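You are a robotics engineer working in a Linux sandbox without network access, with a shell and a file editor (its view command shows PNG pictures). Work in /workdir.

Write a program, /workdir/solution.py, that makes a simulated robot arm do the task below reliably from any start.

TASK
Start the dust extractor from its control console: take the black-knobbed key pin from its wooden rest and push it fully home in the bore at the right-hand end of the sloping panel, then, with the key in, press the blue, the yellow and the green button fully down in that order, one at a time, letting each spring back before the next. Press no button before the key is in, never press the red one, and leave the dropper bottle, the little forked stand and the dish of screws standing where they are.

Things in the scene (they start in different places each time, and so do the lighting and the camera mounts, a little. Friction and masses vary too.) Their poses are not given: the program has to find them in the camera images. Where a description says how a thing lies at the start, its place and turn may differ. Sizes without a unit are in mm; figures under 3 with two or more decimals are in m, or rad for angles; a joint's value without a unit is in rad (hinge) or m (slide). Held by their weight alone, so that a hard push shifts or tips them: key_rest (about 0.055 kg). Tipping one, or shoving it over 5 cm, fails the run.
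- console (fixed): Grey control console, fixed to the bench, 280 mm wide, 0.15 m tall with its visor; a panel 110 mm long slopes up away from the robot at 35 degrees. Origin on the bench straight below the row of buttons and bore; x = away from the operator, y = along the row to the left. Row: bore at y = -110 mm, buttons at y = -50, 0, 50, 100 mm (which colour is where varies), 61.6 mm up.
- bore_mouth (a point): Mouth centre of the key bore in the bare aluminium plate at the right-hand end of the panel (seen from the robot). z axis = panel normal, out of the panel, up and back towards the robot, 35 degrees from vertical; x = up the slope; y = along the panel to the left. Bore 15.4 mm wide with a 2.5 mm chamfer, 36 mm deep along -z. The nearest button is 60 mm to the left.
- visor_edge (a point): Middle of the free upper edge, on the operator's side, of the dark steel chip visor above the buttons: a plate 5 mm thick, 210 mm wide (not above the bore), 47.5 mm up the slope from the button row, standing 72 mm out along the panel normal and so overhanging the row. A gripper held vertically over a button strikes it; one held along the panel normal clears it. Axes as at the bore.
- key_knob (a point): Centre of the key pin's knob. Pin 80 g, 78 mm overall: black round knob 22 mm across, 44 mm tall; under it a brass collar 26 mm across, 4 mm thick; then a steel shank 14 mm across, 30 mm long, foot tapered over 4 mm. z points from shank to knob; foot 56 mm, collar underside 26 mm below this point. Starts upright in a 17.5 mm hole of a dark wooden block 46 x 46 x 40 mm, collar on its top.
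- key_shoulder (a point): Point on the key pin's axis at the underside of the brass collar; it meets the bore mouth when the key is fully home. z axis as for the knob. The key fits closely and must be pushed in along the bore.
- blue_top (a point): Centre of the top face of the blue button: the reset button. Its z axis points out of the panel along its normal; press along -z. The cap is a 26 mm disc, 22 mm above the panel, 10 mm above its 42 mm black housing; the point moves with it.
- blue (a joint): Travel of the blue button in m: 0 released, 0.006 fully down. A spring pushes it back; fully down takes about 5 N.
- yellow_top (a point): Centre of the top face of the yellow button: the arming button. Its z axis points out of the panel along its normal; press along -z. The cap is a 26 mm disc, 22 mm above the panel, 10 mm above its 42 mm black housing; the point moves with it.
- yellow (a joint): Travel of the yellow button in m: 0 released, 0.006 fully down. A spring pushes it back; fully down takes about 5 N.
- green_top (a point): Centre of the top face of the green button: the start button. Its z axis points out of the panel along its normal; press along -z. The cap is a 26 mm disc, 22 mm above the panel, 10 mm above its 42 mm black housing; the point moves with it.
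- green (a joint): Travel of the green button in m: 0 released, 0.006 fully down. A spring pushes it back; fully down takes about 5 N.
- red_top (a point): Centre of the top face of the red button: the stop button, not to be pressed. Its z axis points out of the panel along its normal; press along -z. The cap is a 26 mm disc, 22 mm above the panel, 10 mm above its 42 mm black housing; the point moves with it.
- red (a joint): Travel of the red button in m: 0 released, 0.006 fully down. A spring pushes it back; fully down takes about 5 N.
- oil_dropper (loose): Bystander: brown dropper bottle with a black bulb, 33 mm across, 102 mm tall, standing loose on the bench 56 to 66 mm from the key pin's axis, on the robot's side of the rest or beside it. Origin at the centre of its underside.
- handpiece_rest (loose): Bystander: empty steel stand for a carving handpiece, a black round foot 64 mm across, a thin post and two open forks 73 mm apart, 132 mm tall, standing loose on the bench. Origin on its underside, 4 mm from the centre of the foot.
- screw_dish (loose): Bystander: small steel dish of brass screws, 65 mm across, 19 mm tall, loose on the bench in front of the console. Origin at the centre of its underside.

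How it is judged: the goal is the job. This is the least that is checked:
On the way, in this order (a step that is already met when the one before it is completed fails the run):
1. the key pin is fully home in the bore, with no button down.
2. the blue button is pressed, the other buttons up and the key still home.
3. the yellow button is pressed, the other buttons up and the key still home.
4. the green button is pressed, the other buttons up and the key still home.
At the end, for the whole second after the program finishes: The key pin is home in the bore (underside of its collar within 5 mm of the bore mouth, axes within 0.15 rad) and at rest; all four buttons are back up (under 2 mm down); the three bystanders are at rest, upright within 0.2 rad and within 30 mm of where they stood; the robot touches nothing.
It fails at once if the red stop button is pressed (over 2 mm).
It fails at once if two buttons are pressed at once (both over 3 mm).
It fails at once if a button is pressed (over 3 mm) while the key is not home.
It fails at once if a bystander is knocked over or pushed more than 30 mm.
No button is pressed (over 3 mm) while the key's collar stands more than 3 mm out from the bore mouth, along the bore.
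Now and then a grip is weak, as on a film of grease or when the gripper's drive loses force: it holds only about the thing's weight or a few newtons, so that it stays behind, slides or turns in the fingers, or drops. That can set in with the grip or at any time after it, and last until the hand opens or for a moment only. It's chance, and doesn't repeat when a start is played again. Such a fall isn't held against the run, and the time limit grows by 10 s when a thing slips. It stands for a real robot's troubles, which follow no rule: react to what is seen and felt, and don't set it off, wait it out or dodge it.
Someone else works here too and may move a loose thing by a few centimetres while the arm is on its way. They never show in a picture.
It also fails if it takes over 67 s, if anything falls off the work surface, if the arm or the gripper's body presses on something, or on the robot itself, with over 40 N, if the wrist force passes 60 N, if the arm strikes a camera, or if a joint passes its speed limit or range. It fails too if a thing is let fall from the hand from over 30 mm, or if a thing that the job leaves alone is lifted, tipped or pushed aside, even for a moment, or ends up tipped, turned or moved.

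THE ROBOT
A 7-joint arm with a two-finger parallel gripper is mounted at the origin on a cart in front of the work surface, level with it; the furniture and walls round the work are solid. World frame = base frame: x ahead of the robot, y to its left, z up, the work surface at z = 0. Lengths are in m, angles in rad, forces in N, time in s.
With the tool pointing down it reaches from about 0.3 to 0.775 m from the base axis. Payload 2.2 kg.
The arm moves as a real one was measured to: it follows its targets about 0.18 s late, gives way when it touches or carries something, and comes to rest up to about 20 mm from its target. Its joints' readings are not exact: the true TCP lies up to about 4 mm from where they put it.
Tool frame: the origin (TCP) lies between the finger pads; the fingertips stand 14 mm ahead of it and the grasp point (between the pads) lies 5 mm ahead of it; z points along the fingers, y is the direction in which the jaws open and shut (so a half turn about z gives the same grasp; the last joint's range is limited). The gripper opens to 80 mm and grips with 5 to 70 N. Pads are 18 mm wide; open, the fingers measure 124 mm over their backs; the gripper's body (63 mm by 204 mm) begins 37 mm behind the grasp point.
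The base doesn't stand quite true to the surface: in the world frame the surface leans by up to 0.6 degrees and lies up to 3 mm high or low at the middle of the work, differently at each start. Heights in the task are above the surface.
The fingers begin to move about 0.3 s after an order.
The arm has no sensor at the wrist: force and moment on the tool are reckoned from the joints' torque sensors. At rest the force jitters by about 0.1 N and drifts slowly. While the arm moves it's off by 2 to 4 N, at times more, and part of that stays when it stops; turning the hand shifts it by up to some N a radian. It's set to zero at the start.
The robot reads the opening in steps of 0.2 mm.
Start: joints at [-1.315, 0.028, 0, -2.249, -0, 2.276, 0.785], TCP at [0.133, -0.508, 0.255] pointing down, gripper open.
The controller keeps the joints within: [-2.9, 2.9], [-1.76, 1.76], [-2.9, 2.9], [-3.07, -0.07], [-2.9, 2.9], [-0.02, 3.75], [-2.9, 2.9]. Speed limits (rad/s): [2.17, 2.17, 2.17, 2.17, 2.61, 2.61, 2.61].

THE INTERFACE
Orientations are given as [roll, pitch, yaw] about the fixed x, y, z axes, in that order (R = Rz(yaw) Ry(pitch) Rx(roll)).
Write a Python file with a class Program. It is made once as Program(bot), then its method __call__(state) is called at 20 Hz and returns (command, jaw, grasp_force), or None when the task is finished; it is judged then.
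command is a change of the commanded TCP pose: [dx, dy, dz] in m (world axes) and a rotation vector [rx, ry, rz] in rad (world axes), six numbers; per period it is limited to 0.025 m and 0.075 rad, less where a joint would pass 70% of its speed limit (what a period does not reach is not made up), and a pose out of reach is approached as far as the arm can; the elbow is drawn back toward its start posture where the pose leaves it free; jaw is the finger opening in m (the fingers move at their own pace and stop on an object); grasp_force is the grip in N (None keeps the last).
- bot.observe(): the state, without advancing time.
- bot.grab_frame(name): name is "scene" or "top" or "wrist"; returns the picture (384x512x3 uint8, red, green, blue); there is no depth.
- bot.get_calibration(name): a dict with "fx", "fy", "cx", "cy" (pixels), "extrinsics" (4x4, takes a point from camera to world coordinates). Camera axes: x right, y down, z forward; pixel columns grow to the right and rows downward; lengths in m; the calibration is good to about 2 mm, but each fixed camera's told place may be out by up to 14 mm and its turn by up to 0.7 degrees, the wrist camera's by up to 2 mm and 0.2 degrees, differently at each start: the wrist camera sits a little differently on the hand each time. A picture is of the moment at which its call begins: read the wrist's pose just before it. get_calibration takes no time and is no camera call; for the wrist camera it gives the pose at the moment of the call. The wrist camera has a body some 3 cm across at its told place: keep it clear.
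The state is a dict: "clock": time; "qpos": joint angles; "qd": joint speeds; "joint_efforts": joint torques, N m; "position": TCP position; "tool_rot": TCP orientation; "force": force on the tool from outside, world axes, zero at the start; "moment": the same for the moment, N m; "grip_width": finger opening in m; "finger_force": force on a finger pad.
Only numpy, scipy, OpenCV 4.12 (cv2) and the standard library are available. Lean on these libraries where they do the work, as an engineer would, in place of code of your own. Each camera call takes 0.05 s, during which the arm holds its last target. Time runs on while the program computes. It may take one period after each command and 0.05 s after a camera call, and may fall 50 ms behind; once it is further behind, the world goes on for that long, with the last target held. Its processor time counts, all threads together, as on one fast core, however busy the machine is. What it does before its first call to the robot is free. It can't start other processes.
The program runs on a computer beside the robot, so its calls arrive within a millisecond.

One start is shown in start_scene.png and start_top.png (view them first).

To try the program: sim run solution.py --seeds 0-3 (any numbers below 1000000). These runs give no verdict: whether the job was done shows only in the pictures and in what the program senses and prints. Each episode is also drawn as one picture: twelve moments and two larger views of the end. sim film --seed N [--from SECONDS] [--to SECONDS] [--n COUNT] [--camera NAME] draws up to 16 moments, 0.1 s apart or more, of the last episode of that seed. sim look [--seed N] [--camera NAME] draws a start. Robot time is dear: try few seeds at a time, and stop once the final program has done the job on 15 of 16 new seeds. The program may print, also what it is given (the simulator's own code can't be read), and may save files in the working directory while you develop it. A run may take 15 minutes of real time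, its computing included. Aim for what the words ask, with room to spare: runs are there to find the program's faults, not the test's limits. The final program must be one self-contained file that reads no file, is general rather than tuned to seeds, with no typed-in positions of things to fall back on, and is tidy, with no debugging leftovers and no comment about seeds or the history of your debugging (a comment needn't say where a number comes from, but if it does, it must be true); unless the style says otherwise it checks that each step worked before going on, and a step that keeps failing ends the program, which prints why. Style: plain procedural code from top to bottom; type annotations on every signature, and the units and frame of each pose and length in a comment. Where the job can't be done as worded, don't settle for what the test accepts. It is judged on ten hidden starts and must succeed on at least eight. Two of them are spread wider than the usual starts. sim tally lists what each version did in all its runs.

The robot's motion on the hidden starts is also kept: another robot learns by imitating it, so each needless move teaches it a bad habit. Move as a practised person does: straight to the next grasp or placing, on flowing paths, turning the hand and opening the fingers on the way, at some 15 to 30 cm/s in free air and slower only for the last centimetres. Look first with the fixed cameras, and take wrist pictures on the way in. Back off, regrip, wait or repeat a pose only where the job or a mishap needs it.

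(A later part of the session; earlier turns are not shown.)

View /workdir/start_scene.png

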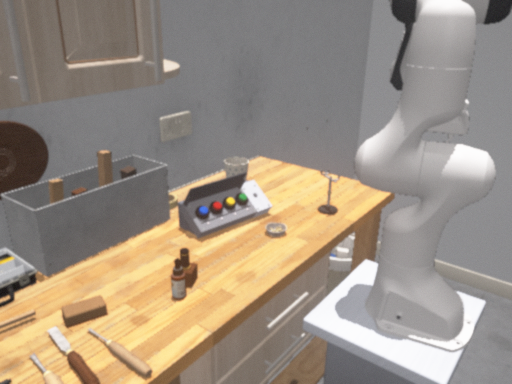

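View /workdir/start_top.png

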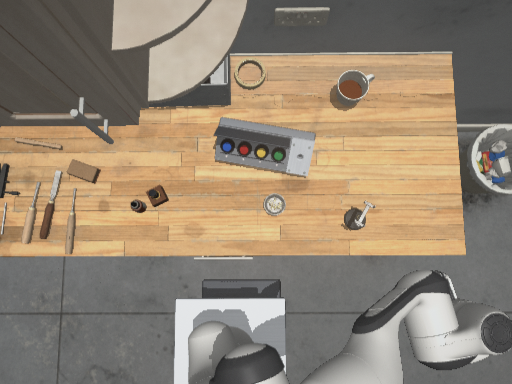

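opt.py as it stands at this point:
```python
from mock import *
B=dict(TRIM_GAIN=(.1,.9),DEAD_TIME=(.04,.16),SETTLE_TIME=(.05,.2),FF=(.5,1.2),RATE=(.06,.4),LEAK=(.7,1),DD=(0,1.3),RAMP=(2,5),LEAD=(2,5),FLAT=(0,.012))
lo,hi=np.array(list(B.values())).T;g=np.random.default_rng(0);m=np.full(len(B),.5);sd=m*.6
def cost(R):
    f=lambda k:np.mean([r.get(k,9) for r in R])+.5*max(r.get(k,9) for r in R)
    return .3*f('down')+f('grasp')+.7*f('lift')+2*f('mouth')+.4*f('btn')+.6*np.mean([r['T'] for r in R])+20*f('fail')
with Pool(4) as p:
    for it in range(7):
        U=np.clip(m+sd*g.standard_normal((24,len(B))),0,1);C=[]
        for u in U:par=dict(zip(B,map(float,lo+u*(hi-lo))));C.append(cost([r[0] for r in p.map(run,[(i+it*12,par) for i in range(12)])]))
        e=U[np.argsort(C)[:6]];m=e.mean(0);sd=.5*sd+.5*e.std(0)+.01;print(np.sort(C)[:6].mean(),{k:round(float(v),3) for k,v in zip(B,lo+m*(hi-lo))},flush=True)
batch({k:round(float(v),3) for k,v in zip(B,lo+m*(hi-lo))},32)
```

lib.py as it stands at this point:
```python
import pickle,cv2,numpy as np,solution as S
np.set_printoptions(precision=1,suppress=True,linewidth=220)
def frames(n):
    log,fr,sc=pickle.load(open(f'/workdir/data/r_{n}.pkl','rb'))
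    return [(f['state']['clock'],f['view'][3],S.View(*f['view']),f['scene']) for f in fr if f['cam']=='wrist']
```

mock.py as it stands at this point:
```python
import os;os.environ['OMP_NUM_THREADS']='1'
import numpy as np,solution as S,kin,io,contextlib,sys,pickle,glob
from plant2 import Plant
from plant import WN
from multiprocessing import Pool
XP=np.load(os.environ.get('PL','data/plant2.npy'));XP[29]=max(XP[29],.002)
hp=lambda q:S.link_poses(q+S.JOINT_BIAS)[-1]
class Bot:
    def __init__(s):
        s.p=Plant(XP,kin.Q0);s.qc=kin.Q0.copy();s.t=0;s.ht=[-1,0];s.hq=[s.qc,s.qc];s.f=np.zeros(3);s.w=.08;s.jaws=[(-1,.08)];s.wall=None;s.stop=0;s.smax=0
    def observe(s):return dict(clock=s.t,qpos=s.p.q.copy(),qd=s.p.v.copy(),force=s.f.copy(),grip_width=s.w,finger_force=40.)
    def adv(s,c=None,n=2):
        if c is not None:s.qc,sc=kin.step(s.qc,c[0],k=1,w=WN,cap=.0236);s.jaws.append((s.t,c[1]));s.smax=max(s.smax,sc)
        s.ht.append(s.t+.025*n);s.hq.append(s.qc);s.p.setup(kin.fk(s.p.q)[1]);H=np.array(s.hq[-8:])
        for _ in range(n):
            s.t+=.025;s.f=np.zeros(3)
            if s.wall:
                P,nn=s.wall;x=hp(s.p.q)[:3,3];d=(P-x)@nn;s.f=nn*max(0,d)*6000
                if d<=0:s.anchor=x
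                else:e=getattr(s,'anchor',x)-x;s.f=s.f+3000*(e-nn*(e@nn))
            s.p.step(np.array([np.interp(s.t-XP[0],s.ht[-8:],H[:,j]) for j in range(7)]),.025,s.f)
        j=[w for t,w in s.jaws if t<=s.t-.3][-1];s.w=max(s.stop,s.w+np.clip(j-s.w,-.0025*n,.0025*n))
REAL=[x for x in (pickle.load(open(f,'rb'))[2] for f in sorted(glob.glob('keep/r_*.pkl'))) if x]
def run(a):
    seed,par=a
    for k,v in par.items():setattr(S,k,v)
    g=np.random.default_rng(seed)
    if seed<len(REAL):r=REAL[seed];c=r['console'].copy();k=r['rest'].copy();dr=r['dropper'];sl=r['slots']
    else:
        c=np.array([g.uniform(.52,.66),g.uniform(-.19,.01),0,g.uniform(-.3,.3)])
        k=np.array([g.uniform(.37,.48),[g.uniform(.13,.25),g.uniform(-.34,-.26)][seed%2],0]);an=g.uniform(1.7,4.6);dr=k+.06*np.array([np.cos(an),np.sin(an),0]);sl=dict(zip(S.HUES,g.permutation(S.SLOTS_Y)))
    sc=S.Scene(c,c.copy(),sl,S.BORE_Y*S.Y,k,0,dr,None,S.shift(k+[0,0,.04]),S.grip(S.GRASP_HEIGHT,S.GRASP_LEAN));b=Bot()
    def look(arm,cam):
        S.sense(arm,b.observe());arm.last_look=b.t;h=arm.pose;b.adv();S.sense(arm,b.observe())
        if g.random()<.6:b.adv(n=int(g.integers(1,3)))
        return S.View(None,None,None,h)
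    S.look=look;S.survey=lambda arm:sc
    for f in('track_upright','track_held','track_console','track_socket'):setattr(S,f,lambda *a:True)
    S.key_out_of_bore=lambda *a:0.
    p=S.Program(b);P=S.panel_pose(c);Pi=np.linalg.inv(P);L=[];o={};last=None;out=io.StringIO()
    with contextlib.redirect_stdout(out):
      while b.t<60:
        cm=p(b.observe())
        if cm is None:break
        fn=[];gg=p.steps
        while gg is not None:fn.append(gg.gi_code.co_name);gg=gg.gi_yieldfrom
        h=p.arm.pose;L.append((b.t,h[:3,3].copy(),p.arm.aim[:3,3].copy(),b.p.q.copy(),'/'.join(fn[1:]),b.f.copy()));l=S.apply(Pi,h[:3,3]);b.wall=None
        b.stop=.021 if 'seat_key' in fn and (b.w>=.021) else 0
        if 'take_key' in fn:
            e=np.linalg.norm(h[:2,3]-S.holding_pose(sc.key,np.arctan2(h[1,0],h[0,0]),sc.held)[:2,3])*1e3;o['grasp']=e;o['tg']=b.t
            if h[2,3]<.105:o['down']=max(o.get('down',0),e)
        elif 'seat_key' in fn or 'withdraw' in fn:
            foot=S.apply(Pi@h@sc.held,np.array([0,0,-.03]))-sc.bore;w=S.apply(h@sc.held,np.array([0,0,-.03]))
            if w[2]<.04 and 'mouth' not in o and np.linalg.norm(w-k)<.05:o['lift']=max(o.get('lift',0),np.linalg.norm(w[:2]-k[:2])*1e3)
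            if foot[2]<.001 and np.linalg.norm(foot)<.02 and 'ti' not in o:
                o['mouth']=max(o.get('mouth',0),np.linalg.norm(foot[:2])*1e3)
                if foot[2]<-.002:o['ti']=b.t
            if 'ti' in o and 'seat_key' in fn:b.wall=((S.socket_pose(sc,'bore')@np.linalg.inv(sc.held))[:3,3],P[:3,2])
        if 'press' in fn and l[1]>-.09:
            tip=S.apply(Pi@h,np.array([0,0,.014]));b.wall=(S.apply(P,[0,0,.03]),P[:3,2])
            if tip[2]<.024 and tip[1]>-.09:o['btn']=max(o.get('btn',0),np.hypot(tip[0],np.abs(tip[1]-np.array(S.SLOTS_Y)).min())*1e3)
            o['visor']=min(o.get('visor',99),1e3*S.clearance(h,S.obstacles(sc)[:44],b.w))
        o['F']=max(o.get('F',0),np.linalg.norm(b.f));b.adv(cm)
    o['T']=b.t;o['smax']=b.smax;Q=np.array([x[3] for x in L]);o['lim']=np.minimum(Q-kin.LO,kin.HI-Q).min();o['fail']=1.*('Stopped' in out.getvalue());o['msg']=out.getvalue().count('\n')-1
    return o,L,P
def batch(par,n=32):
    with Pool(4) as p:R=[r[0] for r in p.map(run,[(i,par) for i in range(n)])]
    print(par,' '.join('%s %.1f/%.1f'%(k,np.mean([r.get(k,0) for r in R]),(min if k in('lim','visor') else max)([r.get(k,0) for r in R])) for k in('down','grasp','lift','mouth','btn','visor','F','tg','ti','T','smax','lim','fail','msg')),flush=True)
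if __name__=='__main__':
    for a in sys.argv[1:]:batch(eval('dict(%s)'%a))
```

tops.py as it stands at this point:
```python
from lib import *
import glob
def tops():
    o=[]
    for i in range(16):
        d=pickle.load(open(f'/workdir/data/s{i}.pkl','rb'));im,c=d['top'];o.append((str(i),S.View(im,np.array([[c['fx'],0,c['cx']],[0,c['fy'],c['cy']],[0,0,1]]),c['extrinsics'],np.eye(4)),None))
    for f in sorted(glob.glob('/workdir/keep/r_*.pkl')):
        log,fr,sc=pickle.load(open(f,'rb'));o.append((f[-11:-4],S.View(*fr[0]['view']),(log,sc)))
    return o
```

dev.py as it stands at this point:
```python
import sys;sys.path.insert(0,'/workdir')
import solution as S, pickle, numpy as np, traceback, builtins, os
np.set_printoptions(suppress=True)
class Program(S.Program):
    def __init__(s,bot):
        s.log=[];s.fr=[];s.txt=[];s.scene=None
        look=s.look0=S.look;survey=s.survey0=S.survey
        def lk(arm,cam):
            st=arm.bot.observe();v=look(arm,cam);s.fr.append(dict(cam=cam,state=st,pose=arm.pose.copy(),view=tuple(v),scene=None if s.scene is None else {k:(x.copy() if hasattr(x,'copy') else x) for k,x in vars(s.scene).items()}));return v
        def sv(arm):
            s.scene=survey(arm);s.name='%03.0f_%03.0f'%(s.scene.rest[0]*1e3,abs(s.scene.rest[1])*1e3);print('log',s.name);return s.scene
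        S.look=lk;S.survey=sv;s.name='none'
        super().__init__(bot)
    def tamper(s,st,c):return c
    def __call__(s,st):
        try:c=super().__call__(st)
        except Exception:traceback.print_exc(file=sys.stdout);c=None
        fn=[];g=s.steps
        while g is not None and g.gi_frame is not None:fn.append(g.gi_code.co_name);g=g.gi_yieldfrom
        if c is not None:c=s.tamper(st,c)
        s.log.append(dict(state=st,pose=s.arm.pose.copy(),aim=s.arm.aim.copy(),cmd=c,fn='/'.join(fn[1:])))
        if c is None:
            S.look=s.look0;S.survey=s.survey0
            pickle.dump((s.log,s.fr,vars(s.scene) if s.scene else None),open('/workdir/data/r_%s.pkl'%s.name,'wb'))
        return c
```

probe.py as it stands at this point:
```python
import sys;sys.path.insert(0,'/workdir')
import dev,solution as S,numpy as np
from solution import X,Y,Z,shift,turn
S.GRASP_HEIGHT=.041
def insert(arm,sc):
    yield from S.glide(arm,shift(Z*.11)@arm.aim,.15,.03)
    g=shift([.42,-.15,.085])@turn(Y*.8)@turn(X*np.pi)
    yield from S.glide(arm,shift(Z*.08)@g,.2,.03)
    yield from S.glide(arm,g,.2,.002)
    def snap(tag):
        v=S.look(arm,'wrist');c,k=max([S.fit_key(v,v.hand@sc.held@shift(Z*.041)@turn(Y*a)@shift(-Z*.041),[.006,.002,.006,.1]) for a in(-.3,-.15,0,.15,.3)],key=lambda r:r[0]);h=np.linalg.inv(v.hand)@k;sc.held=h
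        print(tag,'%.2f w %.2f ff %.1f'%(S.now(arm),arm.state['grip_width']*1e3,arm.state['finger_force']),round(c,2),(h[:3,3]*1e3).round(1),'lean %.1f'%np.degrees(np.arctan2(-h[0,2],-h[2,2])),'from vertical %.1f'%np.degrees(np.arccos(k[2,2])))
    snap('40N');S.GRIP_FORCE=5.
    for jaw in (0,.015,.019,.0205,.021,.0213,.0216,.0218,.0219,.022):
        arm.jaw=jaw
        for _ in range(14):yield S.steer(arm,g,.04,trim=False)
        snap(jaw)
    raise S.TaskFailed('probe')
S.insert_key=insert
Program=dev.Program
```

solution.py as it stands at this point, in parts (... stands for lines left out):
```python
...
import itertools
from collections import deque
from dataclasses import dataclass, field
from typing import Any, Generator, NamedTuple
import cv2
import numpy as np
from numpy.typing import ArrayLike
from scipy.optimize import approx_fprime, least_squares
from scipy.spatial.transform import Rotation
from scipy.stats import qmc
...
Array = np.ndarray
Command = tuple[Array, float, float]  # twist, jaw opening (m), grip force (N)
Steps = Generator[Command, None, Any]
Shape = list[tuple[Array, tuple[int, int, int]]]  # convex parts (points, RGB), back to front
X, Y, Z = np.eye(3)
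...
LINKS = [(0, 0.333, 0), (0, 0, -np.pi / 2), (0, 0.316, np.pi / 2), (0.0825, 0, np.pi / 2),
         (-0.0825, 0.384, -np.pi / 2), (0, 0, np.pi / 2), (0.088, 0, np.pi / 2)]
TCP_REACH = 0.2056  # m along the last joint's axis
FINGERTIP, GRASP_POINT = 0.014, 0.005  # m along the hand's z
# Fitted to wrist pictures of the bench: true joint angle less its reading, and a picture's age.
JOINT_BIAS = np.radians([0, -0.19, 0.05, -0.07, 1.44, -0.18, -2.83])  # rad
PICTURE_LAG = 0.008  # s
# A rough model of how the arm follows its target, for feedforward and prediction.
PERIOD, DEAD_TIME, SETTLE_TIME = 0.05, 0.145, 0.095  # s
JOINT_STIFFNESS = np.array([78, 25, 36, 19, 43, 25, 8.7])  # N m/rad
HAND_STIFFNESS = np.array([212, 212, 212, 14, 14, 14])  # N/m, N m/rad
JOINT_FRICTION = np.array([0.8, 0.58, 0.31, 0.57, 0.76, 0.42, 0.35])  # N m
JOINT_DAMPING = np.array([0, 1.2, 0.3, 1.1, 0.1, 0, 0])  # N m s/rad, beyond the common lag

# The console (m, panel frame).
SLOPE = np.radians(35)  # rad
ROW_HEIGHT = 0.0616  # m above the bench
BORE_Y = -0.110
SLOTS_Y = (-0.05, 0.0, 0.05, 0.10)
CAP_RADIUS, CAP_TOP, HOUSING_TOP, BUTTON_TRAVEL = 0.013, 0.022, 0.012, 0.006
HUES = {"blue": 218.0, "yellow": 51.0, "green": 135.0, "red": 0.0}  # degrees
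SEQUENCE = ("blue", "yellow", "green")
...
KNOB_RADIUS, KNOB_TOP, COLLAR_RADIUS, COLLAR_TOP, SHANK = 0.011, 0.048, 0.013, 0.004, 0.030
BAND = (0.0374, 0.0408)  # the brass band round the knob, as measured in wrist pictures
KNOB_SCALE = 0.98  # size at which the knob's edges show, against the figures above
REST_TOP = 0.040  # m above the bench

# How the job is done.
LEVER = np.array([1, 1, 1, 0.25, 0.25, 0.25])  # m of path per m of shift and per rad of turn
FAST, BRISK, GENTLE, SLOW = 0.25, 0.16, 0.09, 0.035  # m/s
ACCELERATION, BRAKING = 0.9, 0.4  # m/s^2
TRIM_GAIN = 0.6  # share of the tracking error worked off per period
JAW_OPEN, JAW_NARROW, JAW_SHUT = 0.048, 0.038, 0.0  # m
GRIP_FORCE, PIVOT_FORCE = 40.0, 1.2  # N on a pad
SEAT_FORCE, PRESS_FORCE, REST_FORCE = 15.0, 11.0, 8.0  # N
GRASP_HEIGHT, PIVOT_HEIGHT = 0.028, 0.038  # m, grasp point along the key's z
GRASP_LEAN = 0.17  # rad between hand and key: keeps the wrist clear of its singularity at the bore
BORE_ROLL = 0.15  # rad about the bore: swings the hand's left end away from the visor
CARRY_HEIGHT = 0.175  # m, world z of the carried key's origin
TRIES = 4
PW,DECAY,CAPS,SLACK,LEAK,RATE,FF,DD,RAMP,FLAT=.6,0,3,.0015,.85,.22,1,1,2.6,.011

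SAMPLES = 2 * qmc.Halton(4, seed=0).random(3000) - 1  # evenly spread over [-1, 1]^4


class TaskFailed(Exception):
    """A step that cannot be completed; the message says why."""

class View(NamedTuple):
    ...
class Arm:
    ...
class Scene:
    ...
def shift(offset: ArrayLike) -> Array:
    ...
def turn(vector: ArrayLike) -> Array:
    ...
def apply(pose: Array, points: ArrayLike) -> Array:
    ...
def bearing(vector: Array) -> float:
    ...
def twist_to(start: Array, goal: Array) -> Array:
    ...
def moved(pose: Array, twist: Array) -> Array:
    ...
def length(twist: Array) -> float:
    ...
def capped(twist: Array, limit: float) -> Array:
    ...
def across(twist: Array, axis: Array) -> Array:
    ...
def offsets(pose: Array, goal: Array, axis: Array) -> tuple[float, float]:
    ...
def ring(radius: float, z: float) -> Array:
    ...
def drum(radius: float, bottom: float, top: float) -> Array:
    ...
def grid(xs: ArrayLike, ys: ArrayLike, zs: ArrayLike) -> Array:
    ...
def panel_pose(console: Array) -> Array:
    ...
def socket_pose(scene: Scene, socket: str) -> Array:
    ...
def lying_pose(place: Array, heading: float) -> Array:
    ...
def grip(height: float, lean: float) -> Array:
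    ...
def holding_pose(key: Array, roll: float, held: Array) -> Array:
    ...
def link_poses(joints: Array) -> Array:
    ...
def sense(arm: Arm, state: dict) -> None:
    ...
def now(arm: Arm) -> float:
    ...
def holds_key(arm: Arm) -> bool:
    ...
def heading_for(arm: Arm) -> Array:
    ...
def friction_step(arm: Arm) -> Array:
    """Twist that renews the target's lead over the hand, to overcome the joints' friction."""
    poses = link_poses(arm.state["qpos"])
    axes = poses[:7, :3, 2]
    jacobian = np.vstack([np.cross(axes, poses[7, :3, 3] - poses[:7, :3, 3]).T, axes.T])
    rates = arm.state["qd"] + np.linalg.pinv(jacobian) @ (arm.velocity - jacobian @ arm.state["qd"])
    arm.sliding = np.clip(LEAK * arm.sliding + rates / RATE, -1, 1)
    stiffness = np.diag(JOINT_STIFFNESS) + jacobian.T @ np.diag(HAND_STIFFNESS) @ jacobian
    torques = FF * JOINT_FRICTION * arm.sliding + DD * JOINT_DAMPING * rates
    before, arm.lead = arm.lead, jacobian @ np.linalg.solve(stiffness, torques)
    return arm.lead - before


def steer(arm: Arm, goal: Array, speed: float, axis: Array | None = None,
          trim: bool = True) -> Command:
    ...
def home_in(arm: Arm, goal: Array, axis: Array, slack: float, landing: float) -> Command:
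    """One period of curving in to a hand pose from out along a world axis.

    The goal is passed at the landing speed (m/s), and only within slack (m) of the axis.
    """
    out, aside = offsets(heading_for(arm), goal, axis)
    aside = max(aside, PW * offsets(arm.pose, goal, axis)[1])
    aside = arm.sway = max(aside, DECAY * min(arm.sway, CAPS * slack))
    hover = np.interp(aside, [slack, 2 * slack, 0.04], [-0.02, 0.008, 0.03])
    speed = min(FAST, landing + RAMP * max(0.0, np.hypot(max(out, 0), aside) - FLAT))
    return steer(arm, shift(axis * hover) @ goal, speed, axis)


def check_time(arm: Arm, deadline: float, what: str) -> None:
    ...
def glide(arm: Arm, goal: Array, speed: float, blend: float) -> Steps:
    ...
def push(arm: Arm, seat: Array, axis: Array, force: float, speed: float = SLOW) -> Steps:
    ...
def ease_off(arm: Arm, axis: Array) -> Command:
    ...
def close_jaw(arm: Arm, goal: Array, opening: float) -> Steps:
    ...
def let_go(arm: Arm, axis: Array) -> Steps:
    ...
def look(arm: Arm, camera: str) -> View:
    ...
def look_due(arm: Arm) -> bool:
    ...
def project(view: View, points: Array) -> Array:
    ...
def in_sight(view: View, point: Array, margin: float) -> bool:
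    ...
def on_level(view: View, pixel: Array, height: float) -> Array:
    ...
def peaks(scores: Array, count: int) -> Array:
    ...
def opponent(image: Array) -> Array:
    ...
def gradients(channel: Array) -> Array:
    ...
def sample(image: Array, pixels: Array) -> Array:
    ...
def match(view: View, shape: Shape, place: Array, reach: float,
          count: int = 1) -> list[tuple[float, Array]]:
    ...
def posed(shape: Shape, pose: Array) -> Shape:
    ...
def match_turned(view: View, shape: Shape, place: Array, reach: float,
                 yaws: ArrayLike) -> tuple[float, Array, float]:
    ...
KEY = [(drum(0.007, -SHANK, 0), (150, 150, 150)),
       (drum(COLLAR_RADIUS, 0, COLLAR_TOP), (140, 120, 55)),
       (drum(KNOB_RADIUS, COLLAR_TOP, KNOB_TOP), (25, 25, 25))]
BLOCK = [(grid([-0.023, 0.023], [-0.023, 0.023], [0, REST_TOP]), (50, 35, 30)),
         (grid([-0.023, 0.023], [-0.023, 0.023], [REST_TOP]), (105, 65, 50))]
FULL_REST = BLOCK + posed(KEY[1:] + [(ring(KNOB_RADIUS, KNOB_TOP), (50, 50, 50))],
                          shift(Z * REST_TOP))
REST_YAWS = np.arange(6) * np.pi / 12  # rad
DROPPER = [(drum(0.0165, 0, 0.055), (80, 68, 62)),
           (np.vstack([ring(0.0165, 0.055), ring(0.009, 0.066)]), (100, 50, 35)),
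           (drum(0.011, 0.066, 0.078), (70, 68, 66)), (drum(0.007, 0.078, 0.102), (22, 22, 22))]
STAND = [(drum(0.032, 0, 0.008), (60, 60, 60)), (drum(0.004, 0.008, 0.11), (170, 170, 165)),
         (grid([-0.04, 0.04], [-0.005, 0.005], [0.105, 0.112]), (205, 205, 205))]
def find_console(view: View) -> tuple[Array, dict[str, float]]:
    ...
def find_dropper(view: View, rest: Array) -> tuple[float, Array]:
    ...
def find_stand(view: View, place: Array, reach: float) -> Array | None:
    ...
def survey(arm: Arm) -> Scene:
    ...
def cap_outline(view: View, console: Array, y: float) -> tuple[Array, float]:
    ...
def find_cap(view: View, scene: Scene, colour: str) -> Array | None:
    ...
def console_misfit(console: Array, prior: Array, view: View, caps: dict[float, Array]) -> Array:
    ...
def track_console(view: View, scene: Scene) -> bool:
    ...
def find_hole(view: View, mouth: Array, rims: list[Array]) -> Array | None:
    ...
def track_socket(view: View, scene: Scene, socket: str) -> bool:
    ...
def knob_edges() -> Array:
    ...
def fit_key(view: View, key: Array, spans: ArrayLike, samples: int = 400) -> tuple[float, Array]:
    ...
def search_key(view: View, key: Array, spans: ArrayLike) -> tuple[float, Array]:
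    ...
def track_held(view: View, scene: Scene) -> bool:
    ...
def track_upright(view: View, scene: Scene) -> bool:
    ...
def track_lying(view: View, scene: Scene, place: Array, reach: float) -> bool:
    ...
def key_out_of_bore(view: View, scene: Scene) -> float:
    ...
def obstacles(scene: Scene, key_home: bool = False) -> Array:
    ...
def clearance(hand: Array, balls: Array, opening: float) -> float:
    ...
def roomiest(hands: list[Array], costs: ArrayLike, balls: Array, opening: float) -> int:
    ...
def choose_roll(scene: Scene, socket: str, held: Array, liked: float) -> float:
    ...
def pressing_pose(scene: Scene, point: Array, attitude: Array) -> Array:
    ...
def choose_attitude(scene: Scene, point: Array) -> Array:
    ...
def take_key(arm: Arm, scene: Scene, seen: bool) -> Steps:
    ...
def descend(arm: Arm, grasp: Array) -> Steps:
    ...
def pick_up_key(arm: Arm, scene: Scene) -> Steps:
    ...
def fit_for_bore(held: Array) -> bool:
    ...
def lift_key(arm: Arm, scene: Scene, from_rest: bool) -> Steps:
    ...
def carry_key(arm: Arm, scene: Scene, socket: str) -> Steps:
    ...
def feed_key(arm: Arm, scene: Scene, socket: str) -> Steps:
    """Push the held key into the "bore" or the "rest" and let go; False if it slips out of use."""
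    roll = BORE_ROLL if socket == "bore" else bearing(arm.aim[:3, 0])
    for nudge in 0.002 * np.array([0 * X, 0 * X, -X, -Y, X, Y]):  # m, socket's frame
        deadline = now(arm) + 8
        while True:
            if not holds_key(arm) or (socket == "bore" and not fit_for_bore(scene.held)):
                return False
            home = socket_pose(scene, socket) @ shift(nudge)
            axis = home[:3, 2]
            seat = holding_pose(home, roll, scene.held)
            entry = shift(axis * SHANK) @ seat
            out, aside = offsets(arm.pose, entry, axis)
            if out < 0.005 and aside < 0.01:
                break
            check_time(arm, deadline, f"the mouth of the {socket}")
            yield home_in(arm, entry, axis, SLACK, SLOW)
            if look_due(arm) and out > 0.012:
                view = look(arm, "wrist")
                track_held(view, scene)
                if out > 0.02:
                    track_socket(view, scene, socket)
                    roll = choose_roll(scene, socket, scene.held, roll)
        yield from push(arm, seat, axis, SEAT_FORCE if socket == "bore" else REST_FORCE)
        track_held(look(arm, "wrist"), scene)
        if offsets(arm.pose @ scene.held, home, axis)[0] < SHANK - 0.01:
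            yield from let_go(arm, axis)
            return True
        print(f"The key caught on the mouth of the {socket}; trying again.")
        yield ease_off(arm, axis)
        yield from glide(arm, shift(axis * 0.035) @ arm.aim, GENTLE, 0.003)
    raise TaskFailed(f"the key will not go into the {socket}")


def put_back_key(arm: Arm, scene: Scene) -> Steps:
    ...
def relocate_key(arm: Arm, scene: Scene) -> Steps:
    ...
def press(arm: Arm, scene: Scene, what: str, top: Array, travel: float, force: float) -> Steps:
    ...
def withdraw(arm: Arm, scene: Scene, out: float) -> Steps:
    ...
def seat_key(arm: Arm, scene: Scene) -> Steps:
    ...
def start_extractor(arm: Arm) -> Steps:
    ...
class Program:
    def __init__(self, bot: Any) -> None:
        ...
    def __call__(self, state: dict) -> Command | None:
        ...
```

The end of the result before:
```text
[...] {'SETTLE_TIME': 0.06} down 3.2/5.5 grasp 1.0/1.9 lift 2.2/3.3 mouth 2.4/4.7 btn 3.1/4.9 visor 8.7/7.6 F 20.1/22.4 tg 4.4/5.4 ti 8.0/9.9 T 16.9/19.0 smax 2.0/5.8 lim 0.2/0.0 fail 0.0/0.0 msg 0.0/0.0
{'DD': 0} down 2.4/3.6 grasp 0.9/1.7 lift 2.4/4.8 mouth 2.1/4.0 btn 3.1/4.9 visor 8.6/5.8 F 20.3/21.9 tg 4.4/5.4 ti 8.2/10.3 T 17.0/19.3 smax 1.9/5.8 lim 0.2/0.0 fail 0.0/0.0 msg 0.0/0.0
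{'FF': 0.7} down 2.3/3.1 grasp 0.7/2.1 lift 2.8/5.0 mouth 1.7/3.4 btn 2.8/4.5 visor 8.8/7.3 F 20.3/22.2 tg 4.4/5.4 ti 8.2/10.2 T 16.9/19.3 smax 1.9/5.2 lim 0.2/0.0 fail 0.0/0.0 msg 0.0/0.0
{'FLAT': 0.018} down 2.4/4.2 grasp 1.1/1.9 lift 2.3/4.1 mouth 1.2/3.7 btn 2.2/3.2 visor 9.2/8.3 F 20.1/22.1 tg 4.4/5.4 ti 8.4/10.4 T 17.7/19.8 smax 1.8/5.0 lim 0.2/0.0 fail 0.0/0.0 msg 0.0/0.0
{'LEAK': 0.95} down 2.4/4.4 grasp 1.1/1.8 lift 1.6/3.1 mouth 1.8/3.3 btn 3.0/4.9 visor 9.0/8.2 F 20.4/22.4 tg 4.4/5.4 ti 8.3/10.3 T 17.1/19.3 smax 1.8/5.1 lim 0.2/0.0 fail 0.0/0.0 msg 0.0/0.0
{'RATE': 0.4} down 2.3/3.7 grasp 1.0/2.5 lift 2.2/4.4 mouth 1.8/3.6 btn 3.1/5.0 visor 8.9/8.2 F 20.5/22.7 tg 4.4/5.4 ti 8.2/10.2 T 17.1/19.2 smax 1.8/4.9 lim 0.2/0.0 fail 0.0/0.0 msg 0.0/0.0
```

```bash
cd /workdir && cp data/plant2.npy data/plant2b.npy && time python plant2.py r_430_132 r_361_266 r_442_213 r_409_275 r_426_289 r_455_295 r_433_159 2>&1 | tail -18; cp data/plant2.npy data/plant2c.npy; cp data/plant2b.npy data/plant2.npy; PL=data/plant2c.npy python mock.py "" "SETTLE_TIME=.13" "DEAD_TIME=.17" | cut -c1-200
```

```text
r_455_295 max scale 2.511602739604859
r_433_159 max scale 2.410728871568565
[3.261 4.839 4.907 1.993 2.749 2.369]
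[2.434 2.955 3.6   1.438 1.845 2.417]
[1.975 4.98  3.671 1.535 1.667 2.108]
[2.399 3.317 3.44  1.363 1.864 1.991]
[ 6.488 15.911  3.879  1.678  4.797  2.539]
[2.234 2.852 3.036 1.205 1.891 2.151]
[2.724 4.486 3.813 1.459 1.584 1.319]
[3.206 2.796 4.368 1.528 2.328 2.623]
[1.737 1.174 2.316 0.671 1.006 1.137]
[1.539 2.121 2.735 1.051 1.003 1.659]
[2.085 1.429 2.346 0.987 0.998 1.547]
[ 5.781 15.135  2.816  1.31   4.611  2.211]
[1.948 1.548 2.01  0.994 1.201 1.433]
[2.633 1.664 3.161 0.989 0.906 1.418]
[  0.09   67.771  36.251  41.024  20.909  29.678  46.153  11.135 300.343  10.666   5.775   5.897   4.494   4.383   2.527   3.702   1.236  21.193   1.198   1.005   1.039   0.496   0.985   0.628
   1.14    0.397   0.619   0.116   3.079   0.008   0.      0.   ]
{} down 2.6/4.2 grasp 0.7/1.8 lift 2.6/4.0 mouth 1.6/3.9 btn 2.8/4.6 visor 9.1/8.0 F 19.7/20.9 tg 4.4/5.4 ti 8.2/10.3 T 17.2/19.5 smax 1.8/4.9 lim 0.2/0.0 fail 0.0/0.0 msg 0.0/0.0
{'SETTLE_TIME': 0.13} down 3.0/4.5 grasp 1.0/2.3 lift 2.9/4.2 mouth 1.3/4.9 btn 3.3/4.7 visor 9.2/8.3 F 19.7/21.0 tg 4.4/5.4 ti 8.3/10.4 T 17.4/19.5 smax 1.6/4.0 lim 0.2/0.0 fail 0.0/0.0 msg 0.0/0.0
{'DEAD_TIME': 0.17} down 2.6/4.4 grasp 0.8/2.1 lift 2.8/4.2 mouth 1.4/4.0 btn 2.6/4.1 visor 9.2/8.3 F 19.6/21.3 tg 4.4/5.4 ti 8.3/10.3 T 17.3/19.4 smax 1.6/4.4 lim 0.2/0.0 fail 0.0/0.0 msg 0.0/0.0

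real	0m34.450s
user	1m59.885s
sys	0m0.293s
```

```bash
cd /workdir && sed -i 's/^    for k,v in par.items():setattr(S,k,v)/    for k,v in par.items():setattr(S,k,v)\n    XP[:]=PLS[(seed\/\/2)%2]/; s/^hp=lambda/PLS=[np.load("data\/plant2%s.npy"%k) for k in "bc"];PLS[0][29]=.002\nhp=lambda/' mock.py && cat > opt.py <<'E'
from mock import *
B=dict(TRIM_GAIN=(.2,.9),DEAD_TIME=(.1,.22),SETTLE_TIME=(.06,.18),FF=(.6,1.2),RATE=(.1,.5),LEAK=(.75,1),DD=(.3,1.8),RAMP=(1.8,4),FLAT=(.006,.02),PW=(.3,1.2),DECAY=(.7,.96),SLACK=(.001,.002))
lo,hi=np.array(list(B.values())).T;g=np.random.default_rng(0);m=np.full(len(B),.5);sd=m*.55
def cost(R):
    f=lambda k:np.mean([r.get(k,9) for r in R])+.5*np.mean(sorted(r.get(k,9) for r in R)[-3:])
    return .3*f('down')+.6*f('grasp')+.6*f('lift')+3*f('mouth')+.4*f('btn')+.8*np.mean([r['T'] for r in R])+20*f('fail')
with Pool(4) as p:
    for it in range(9):
        U=np.clip(m+sd*g.standard_normal((24,len(B))),0,1);C=[]
        for u in U:par=dict(zip(B,map(float,lo+u*(hi-lo))));C.append(cost([r[0] for r in p.map(run,[((i+it*20)%60,par) for i in range(20)])]))
        e=U[np.argsort(C)[:6]];m=e.mean(0);sd=.5*sd+.5*e.std(0)+.01;print(np.sort(C)[:6].mean(),{k:round(float(v),4) for k,v in zip(B,lo+m*(hi-lo))},flush=True)
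batch({k:round(float(v),4) for k,v in zip(B,lo+m*(hi-lo))},64);
E
time python opt.py; python -c "
from mock import *
batch({},64)"
```

```text
28.45979620369366 {'TRIM_GAIN': 0.6628, 'DEAD_TIME': 0.1711, 'SETTLE_TIME': 0.1165, 'FF': 0.8256, 'RATE': 0.2949, 'LEAK': 0.928, 'DD': 0.8324, 'RAMP': 3.2809, 'FLAT': 0.0142, 'PW': 0.8274, 'DECAY': 0.8389, 'SLACK': 0.0015}
25.997444760679233 {'TRIM_GAIN': 0.8648, 'DEAD_TIME': 0.1922, 'SETTLE_TIME': 0.0996, 'FF': 0.9235, 'RATE': 0.2914, 'LEAK': 0.9138, 'DD': 0.9031, 'RAMP': 3.119, 'FLAT': 0.0155, 'PW': 0.8364, 'DECAY': 0.8914, 'SLACK': 0.0016}
24.693660551888012 {'TRIM_GAIN': 0.8204, 'DEAD_TIME': 0.1996, 'SETTLE_TIME': 0.0853, 'FF': 0.7983, 'RATE': 0.3548, 'LEAK': 0.9036, 'DD': 0.9612, 'RAMP': 2.9608, 'FLAT': 0.0171, 'PW': 0.757, 'DECAY': 0.8929, 'SLACK': 0.0017}
25.749682181720427 {'TRIM_GAIN': 0.8231, 'DEAD_TIME': 0.2009, 'SETTLE_TIME': 0.0761, 'FF': 0.8416, 'RATE': 0.3072, 'LEAK': 0.9106, 'DD': 0.6644, 'RAMP': 3.1156, 'FLAT': 0.0172, 'PW': 0.732, 'DECAY': 0.9211, 'SLACK': 0.0017}
25.478303983094094 {'TRIM_GAIN': 0.8407, 'DEAD_TIME': 0.1967, 'SETTLE_TIME': 0.0785, 'FF': 0.8408, 'RATE': 0.3425, 'LEAK': 0.9384, 'DD': 0.7838, 'RAMP': 3.2734, 'FLAT': 0.0182, 'PW': 0.6891, 'DECAY': 0.9304, 'SLACK': 0.0017}
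23.973811688749525 {'TRIM_GAIN': 0.8229, 'DEAD_TIME': 0.2013, 'SETTLE_TIME': 0.0841, 'FF': 0.826, 'RATE': 0.3591, 'LEAK': 0.9379, 'DD': 0.8748, 'RAMP': 3.1363, 'FLAT': 0.0176, 'PW': 0.667, 'DECAY': 0.9289, 'SLACK': 0.0015}
25.23624623054239 {'TRIM_GAIN': 0.8058, 'DEAD_TIME': 0.2023, 'SETTLE_TIME': 0.0725, 'FF': 0.8334, 'RATE': 0.3844, 'LEAK': 0.9279, 'DD': 0.842, 'RAMP': 3.1628, 'FLAT': 0.0165, 'PW': 0.748, 'DECAY': 0.9291, 'SLACK': 0.0015}
25.232506264319852 {'TRIM_GAIN': 0.7987, 'DEAD_TIME': 0.2053, 'SETTLE_TIME': 0.0677, 'FF': 0.8735, 'RATE': 0.386, 'LEAK': 0.953, 'DD': 0.82, 'RAMP': 3.4423, 'FLAT': 0.0165, 'PW': 0.7575, 'DECAY': 0.9323, 'SLACK': 0.0014}
23.778419130567084 {'TRIM_GAIN': 0.7891, 'DEAD_TIME': 0.2082, 'SETTLE_TIME': 0.0685, 'FF': 0.8176, 'RATE': 0.3592, 'LEAK': 0.9593, 'DD': 0.8423, 'RAMP': 3.4015, 'FLAT': 0.0179, 'PW': 0.7043, 'DECAY': 0.8958, 'SLACK': 0.0016}
{'TRIM_GAIN': 0.7891, 'DEAD_TIME': 0.2082, 'SETTLE_TIME': 0.0685, 'FF': 0.8176, 'RATE': 0.3592, 'LEAK': 0.9593, 'DD': 0.8423, 'RAMP': 3.4015, 'FLAT': 0.0179, 'PW': 0.7043, 'DECAY': 0.8958, 'SLACK': 0.0016} down 2.1/3.5 grasp 0.8/2.2 lift 2.1/4.1 mouth 0.9/2.6 btn 2.0/2.9 visor 9.1/7.6 F 19.8/22.2 tg 4.6/5.7 ti 8.6/11.1 T 17.7/20.5 smax 1.6/4.1 lim 0.2/0.0 fail 0.0/0.0 msg 0.0/0.0
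{} down 2.4/4.0 grasp 0.9/1.8 lift 2.4/4.8 mouth 1.6/3.9 btn 3.0/4.9 visor 9.0/8.0 F 20.0/22.8 tg 4.5/5.6 ti 8.4/10.9 T 17.3/19.9 smax 1.6/4.9 lim 0.2/0.0 fail 0.0/0.0 msg 0.0/0.0

real	15m28.585s
user	51m54.988s
sys	0m2.141s
```

```bash
cd /workdir && python - <<'E'
s=open('solution.py').read()
s=s.replace("PW,DECAY,CAPS,SLACK,LEAK,RATE,FF,DD,RAMP,FLAT=.6,0,3,.0015,.85,.22,1,1,2.6,.011\n","DECAY=.9\n")
s=s.replace("entry, axis, SLACK, SLOW","entry, axis, 0.0015, SLOW").replace("LEAK * arm.sliding + rates / RATE","0.94 * arm.sliding + rates / 0.36").replace("FF * JOINT_FRICTION * arm.sliding + DD * JOINT_DAMPING * rates","JOINT_FRICTION * arm.sliding + JOINT_DAMPING * rates").replace("RAMP * max(0.0, np.hypot(max(out, 0), aside) - FLAT)","3.3 * max(0.0, np.hypot(max(out, 0), aside) - 0.017)").replace("PW * offsets","0.7 * offsets").replace("CAPS * slack","3 * slack")
s=s.replace("0.05, 0.145, 0.095","0.05, 0.2, 0.075").replace("[0.8, 0.58, 0.31, 0.57, 0.76, 0.42, 0.35]","[0.67, 0.49, 0.26, 0.48, 0.64, 0.35, 0.29]").replace("[0, 1.2, 0.3, 1.1, 0.1, 0, 0]","[0, 1.0, 0.25, 0.9, 0.1, 0, 0]").replace("TRIM_GAIN = 0.6 ","TRIM_GAIN = 0.78 ")
open('solution.py','w').write(s)
E
python -c "
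from mock import *
batch({},64);batch({'DECAY':0},64)"
sed -i 's/            if out < 0.005 and aside < 0.01:/            if (out < 0.005 and aside < 0.0025) or (out < -0.003 and aside < 0.01):/' solution.py;python -c "
from mock import *
batch({},64);batch({'DECAY':0},64)"
cat > t6.py <<'E'
from lib import *
import glob
for f in sorted(glob.glob('keep/r_*.pkl'))+['data/r_%s.pkl'%n for n in ('430_132','361_266','442_213','458_214')]:
    log,fr,fin=pickle.load(open(f,'rb'))
    if not fin:continue
    tp=max([l['state']['clock'] for l in log if ('let_go' in l['fn'] or 'insert_key' in l['fn'] or 'feed_key' in l['fn'])]+[0]);o=[]
    for x in [x for x in fr if x['state']['clock']>tp and x['cam']=='wrist'][:2]:
        v=S.View(*x['view']);m=S.panel_pose(x['scene']['console'])@S.shift(x['scene']['bore']);sg=m@S.shift(-.002*S.X)@S.turn(-S.Y*.07)
        c,k=S.search_key(v,sg,[0.002, 0.002, 0.026, 0.08]);L=np.linalg.inv(m)@k
        c2,k2=S.fit_key(v,sg,[0.001, 0.002, 0.006, 0.06],1000);L2=np.linalg.inv(m)@k2
        o.append('w%.0f c%.2f %s %.0f | c%.2f %s %.0f'%(x['state']['grip_width']*1e3,c,np.round(L[:3,3]*1e3,1),np.degrees(L[0,2]),c2,np.round(L2[:3,3]*1e3,1),np.degrees(L2[0,2])))
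    print(f[-11:-4],'  ||  '.join(o))
E
python t6.py
```

```text
{} down 2.1/3.6 grasp 0.9/2.1 lift 2.3/4.4 mouth 0.9/2.0 btn 2.0/3.0 visor 9.1/7.9 F 19.8/23.1 tg 4.6/5.7 ti 8.6/11.0 T 17.7/20.5 smax 1.6/6.1 lim 0.2/0.0 fail 0.0/0.0 msg 0.0/0.0
{'DECAY': 0} down 2.1/3.6 grasp 0.9/2.2 lift 2.3/4.2 mouth 1.0/4.0 btn 2.0/3.0 visor 9.1/7.8 F 19.9/22.5 tg 4.5/5.7 ti 8.6/11.0 T 17.7/20.4 smax 1.6/5.0 lim 0.2/0.0 fail 0.0/0.0 msg 0.0/0.0
{} down 2.1/3.6 grasp 0.9/2.1 lift 2.3/4.4 mouth 0.9/2.0 btn 2.0/3.0 visor 9.1/7.9 F 19.8/23.1 tg 4.6/5.7 ti 8.6/11.0 T 17.7/20.5 smax 1.6/6.1 lim 0.2/0.0 fail 0.0/0.0 msg 0.0/0.0
{'DECAY': 0} down 2.1/3.6 grasp 0.9/2.2 lift 2.3/4.2 mouth 1.0/4.0 btn 2.0/3.0 visor 9.1/7.8 F 19.9/22.5 tg 4.5/5.7 ti 8.6/11.0 T 17.7/20.4 smax 1.6/5.0 lim 0.2/0.0 fail 0.0/0.0 msg 0.0/0.0
345_246 w5 c0.00 [-5.9 -2.7 -2.7] -2 | c0.00 [-3.5 -1.8 -2.5] -2
386_274 w40 c0.63 [-0.5  0.4  5. ] -5 | c0.63 [-1.8  0.1  3.1] -3  ||  w29 c0.71 [-4.1 -0.7 -1.2] -5 | c0.70 [-2.7 -0.2  0.7] -5
399_170 w45 c0.87 [-1.9 -0.   1.2] -5 | c0.87 [-1.8  0.   1.2] -5
399_317 w40 c0.89 [-2.6 -0.  -1.8] -6 | c0.89 [-2.2  0.2 -1.1] -6  ||  w29 c0.91 [-2.8 -1.1 -1.6] -5 | c0.91 [-2.4 -0.9 -1.2] -5
399_350 w40 c0.69 [-2.4 -0.8 -0.4] -5 | c0.70 [-2.3 -0.8 -0.3] -5  ||  w29 c0.85 [-3.3 -1.2 -1.5] -5 | c0.84 [-2.5 -0.8 -0.4] -5
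409_275 w40 c0.68 [-1.8  0.   2.4] -6 | c0.68 [-1.8  0.1  2.4] -6  ||  w29 c0.73 [-4.8 -0.8 -3. ] -6 | c0.71 [-2.5  0.1  0.6] -5
426_289 w40 c0.85 [-2.4 -0.2 -1.2] -5 | c0.85 [-2.3 -0.2 -1.2] -5  ||  w29 c0.86 [-2.2 -0.5 -0.9] -5 | c0.86 [-2.1 -0.5 -1. ] -5
427_331 w40 c0.87 [-1.9 -0.3 -0. ] -3 | c0.87 [-1.9 -0.2  0. ] -3  ||  w29 c0.89 [-1.8 -1.1  0.9] -3 | c0.89 [-1.7 -1.1  0.8] -3
430_132 
430_365 w40 c0.80 [-1.8 -0.1 -1.2] -5 | c0.80 [-1.8 -0.1 -1.2] -5  ||  w29 c0.88 [-1.6 -1.1 -0.4] -5 | c0.88 [-1.9 -1.1 -0.6] -5
433_159 w40 c0.79 [-1.8 -0.2  0. ] -5 | c0.79 [-1.7 -0.1  0.2] -5  ||  w29 c0.81 [-1.5 -0.9  0.8] -5 | c0.81 [-1.5 -0.9  0.9] -4
436_226 w40 c0.68 [-4.1 -0.8 -1.1] -5 | c0.68 [-2.1 -0.3  2.2] -6  ||  w29 c0.82 [-4.5 -0.8 -2.4] -5 | c0.80 [-2.5 -0.1  0.5] -5
440_328 w40 c0.83 [-2.9 -0.4 -2.2] -5 | c0.82 [-2.5 -0.3 -1.7] -5  ||  w29 c0.86 [-2.9 -1.3 -1.4] -4 | c0.86 [-2.6 -1.3 -1.4] -5
442_213 w40 c0.89 [-2. -0. -0.] -4 | c0.89 [-2.2 -0.1 -0.3] -4  ||  w29 c0.93 [-2.6 -1.3 -0.7] -4 | c0.93 [-2.5 -1.3 -0.6] -4
455_295 w40 c0.87 [-2.3  0.  -1.2] -4 | c0.87 [-2.2  0.  -1.2] -4  ||  w29 c0.87 [-2.1 -1.  -0.6] -4 | c0.87 [-2.2 -1.  -0.5] -4
458_214 w40 c0.82 [-2.4  0.  -1. ] -5 | c0.82 [-2.3  0.  -0.7] -5  ||  w29 c0.86 [-1.2 -0.6  0.2] -5 | c0.86 [-1.3 -0.6  0.4] -5
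459_406 w40 c0.70 [-1.3  0.3  0.6] -5 | c0.70 [-1.4  0.2  0.5] -5  ||  w29 c0.72 [-1.4 -0.8  0.3] -5 | c0.72 [-1.5 -0.8  0.2] -5
483_126 w45 c0.89 [-2.7 -0.4 -0.4] -5 | c0.89 [-2.5 -0.3 -0.1] -5
485_300 
430_132 w32 c0.73 [-1.4  0.   2.4] -3 | c0.73 [-1.6 -0.1  2.1] -3  ||  w36 c0.88 [-3.7 -1.  -2.6] -4 | c0.88 [-2.8 -0.8 -1.7] -4
361_266 w32 c0.80 [-1.3  0.2  1.9] -3 | c0.80 [-1.5  0.1  1.8] -3  ||  w36 c0.91 [-3.  -1.1 -2.3] -4 | c0.91 [-2.7 -1.  -1.9] -4
442_213 w32 c0.77 [-1.   0.4  2.5] -4 | c0.77 [-1.2  0.3  2.4] -4  ||  w36 c0.93 [-2.2 -0.3 -0.3] -4 | c0.93 [-2.3 -0.2 -0.1] -3
458_214 w32 c0.87 [-1.6 -0.3  1.7] -5 | c0.87 [-1.6 -0.3  1.7] -5  ||  w32 c0.87 [-2.2 -0.5 -0.5] -4 | c0.88 [-2.3 -0.6 -0.8] -5
```

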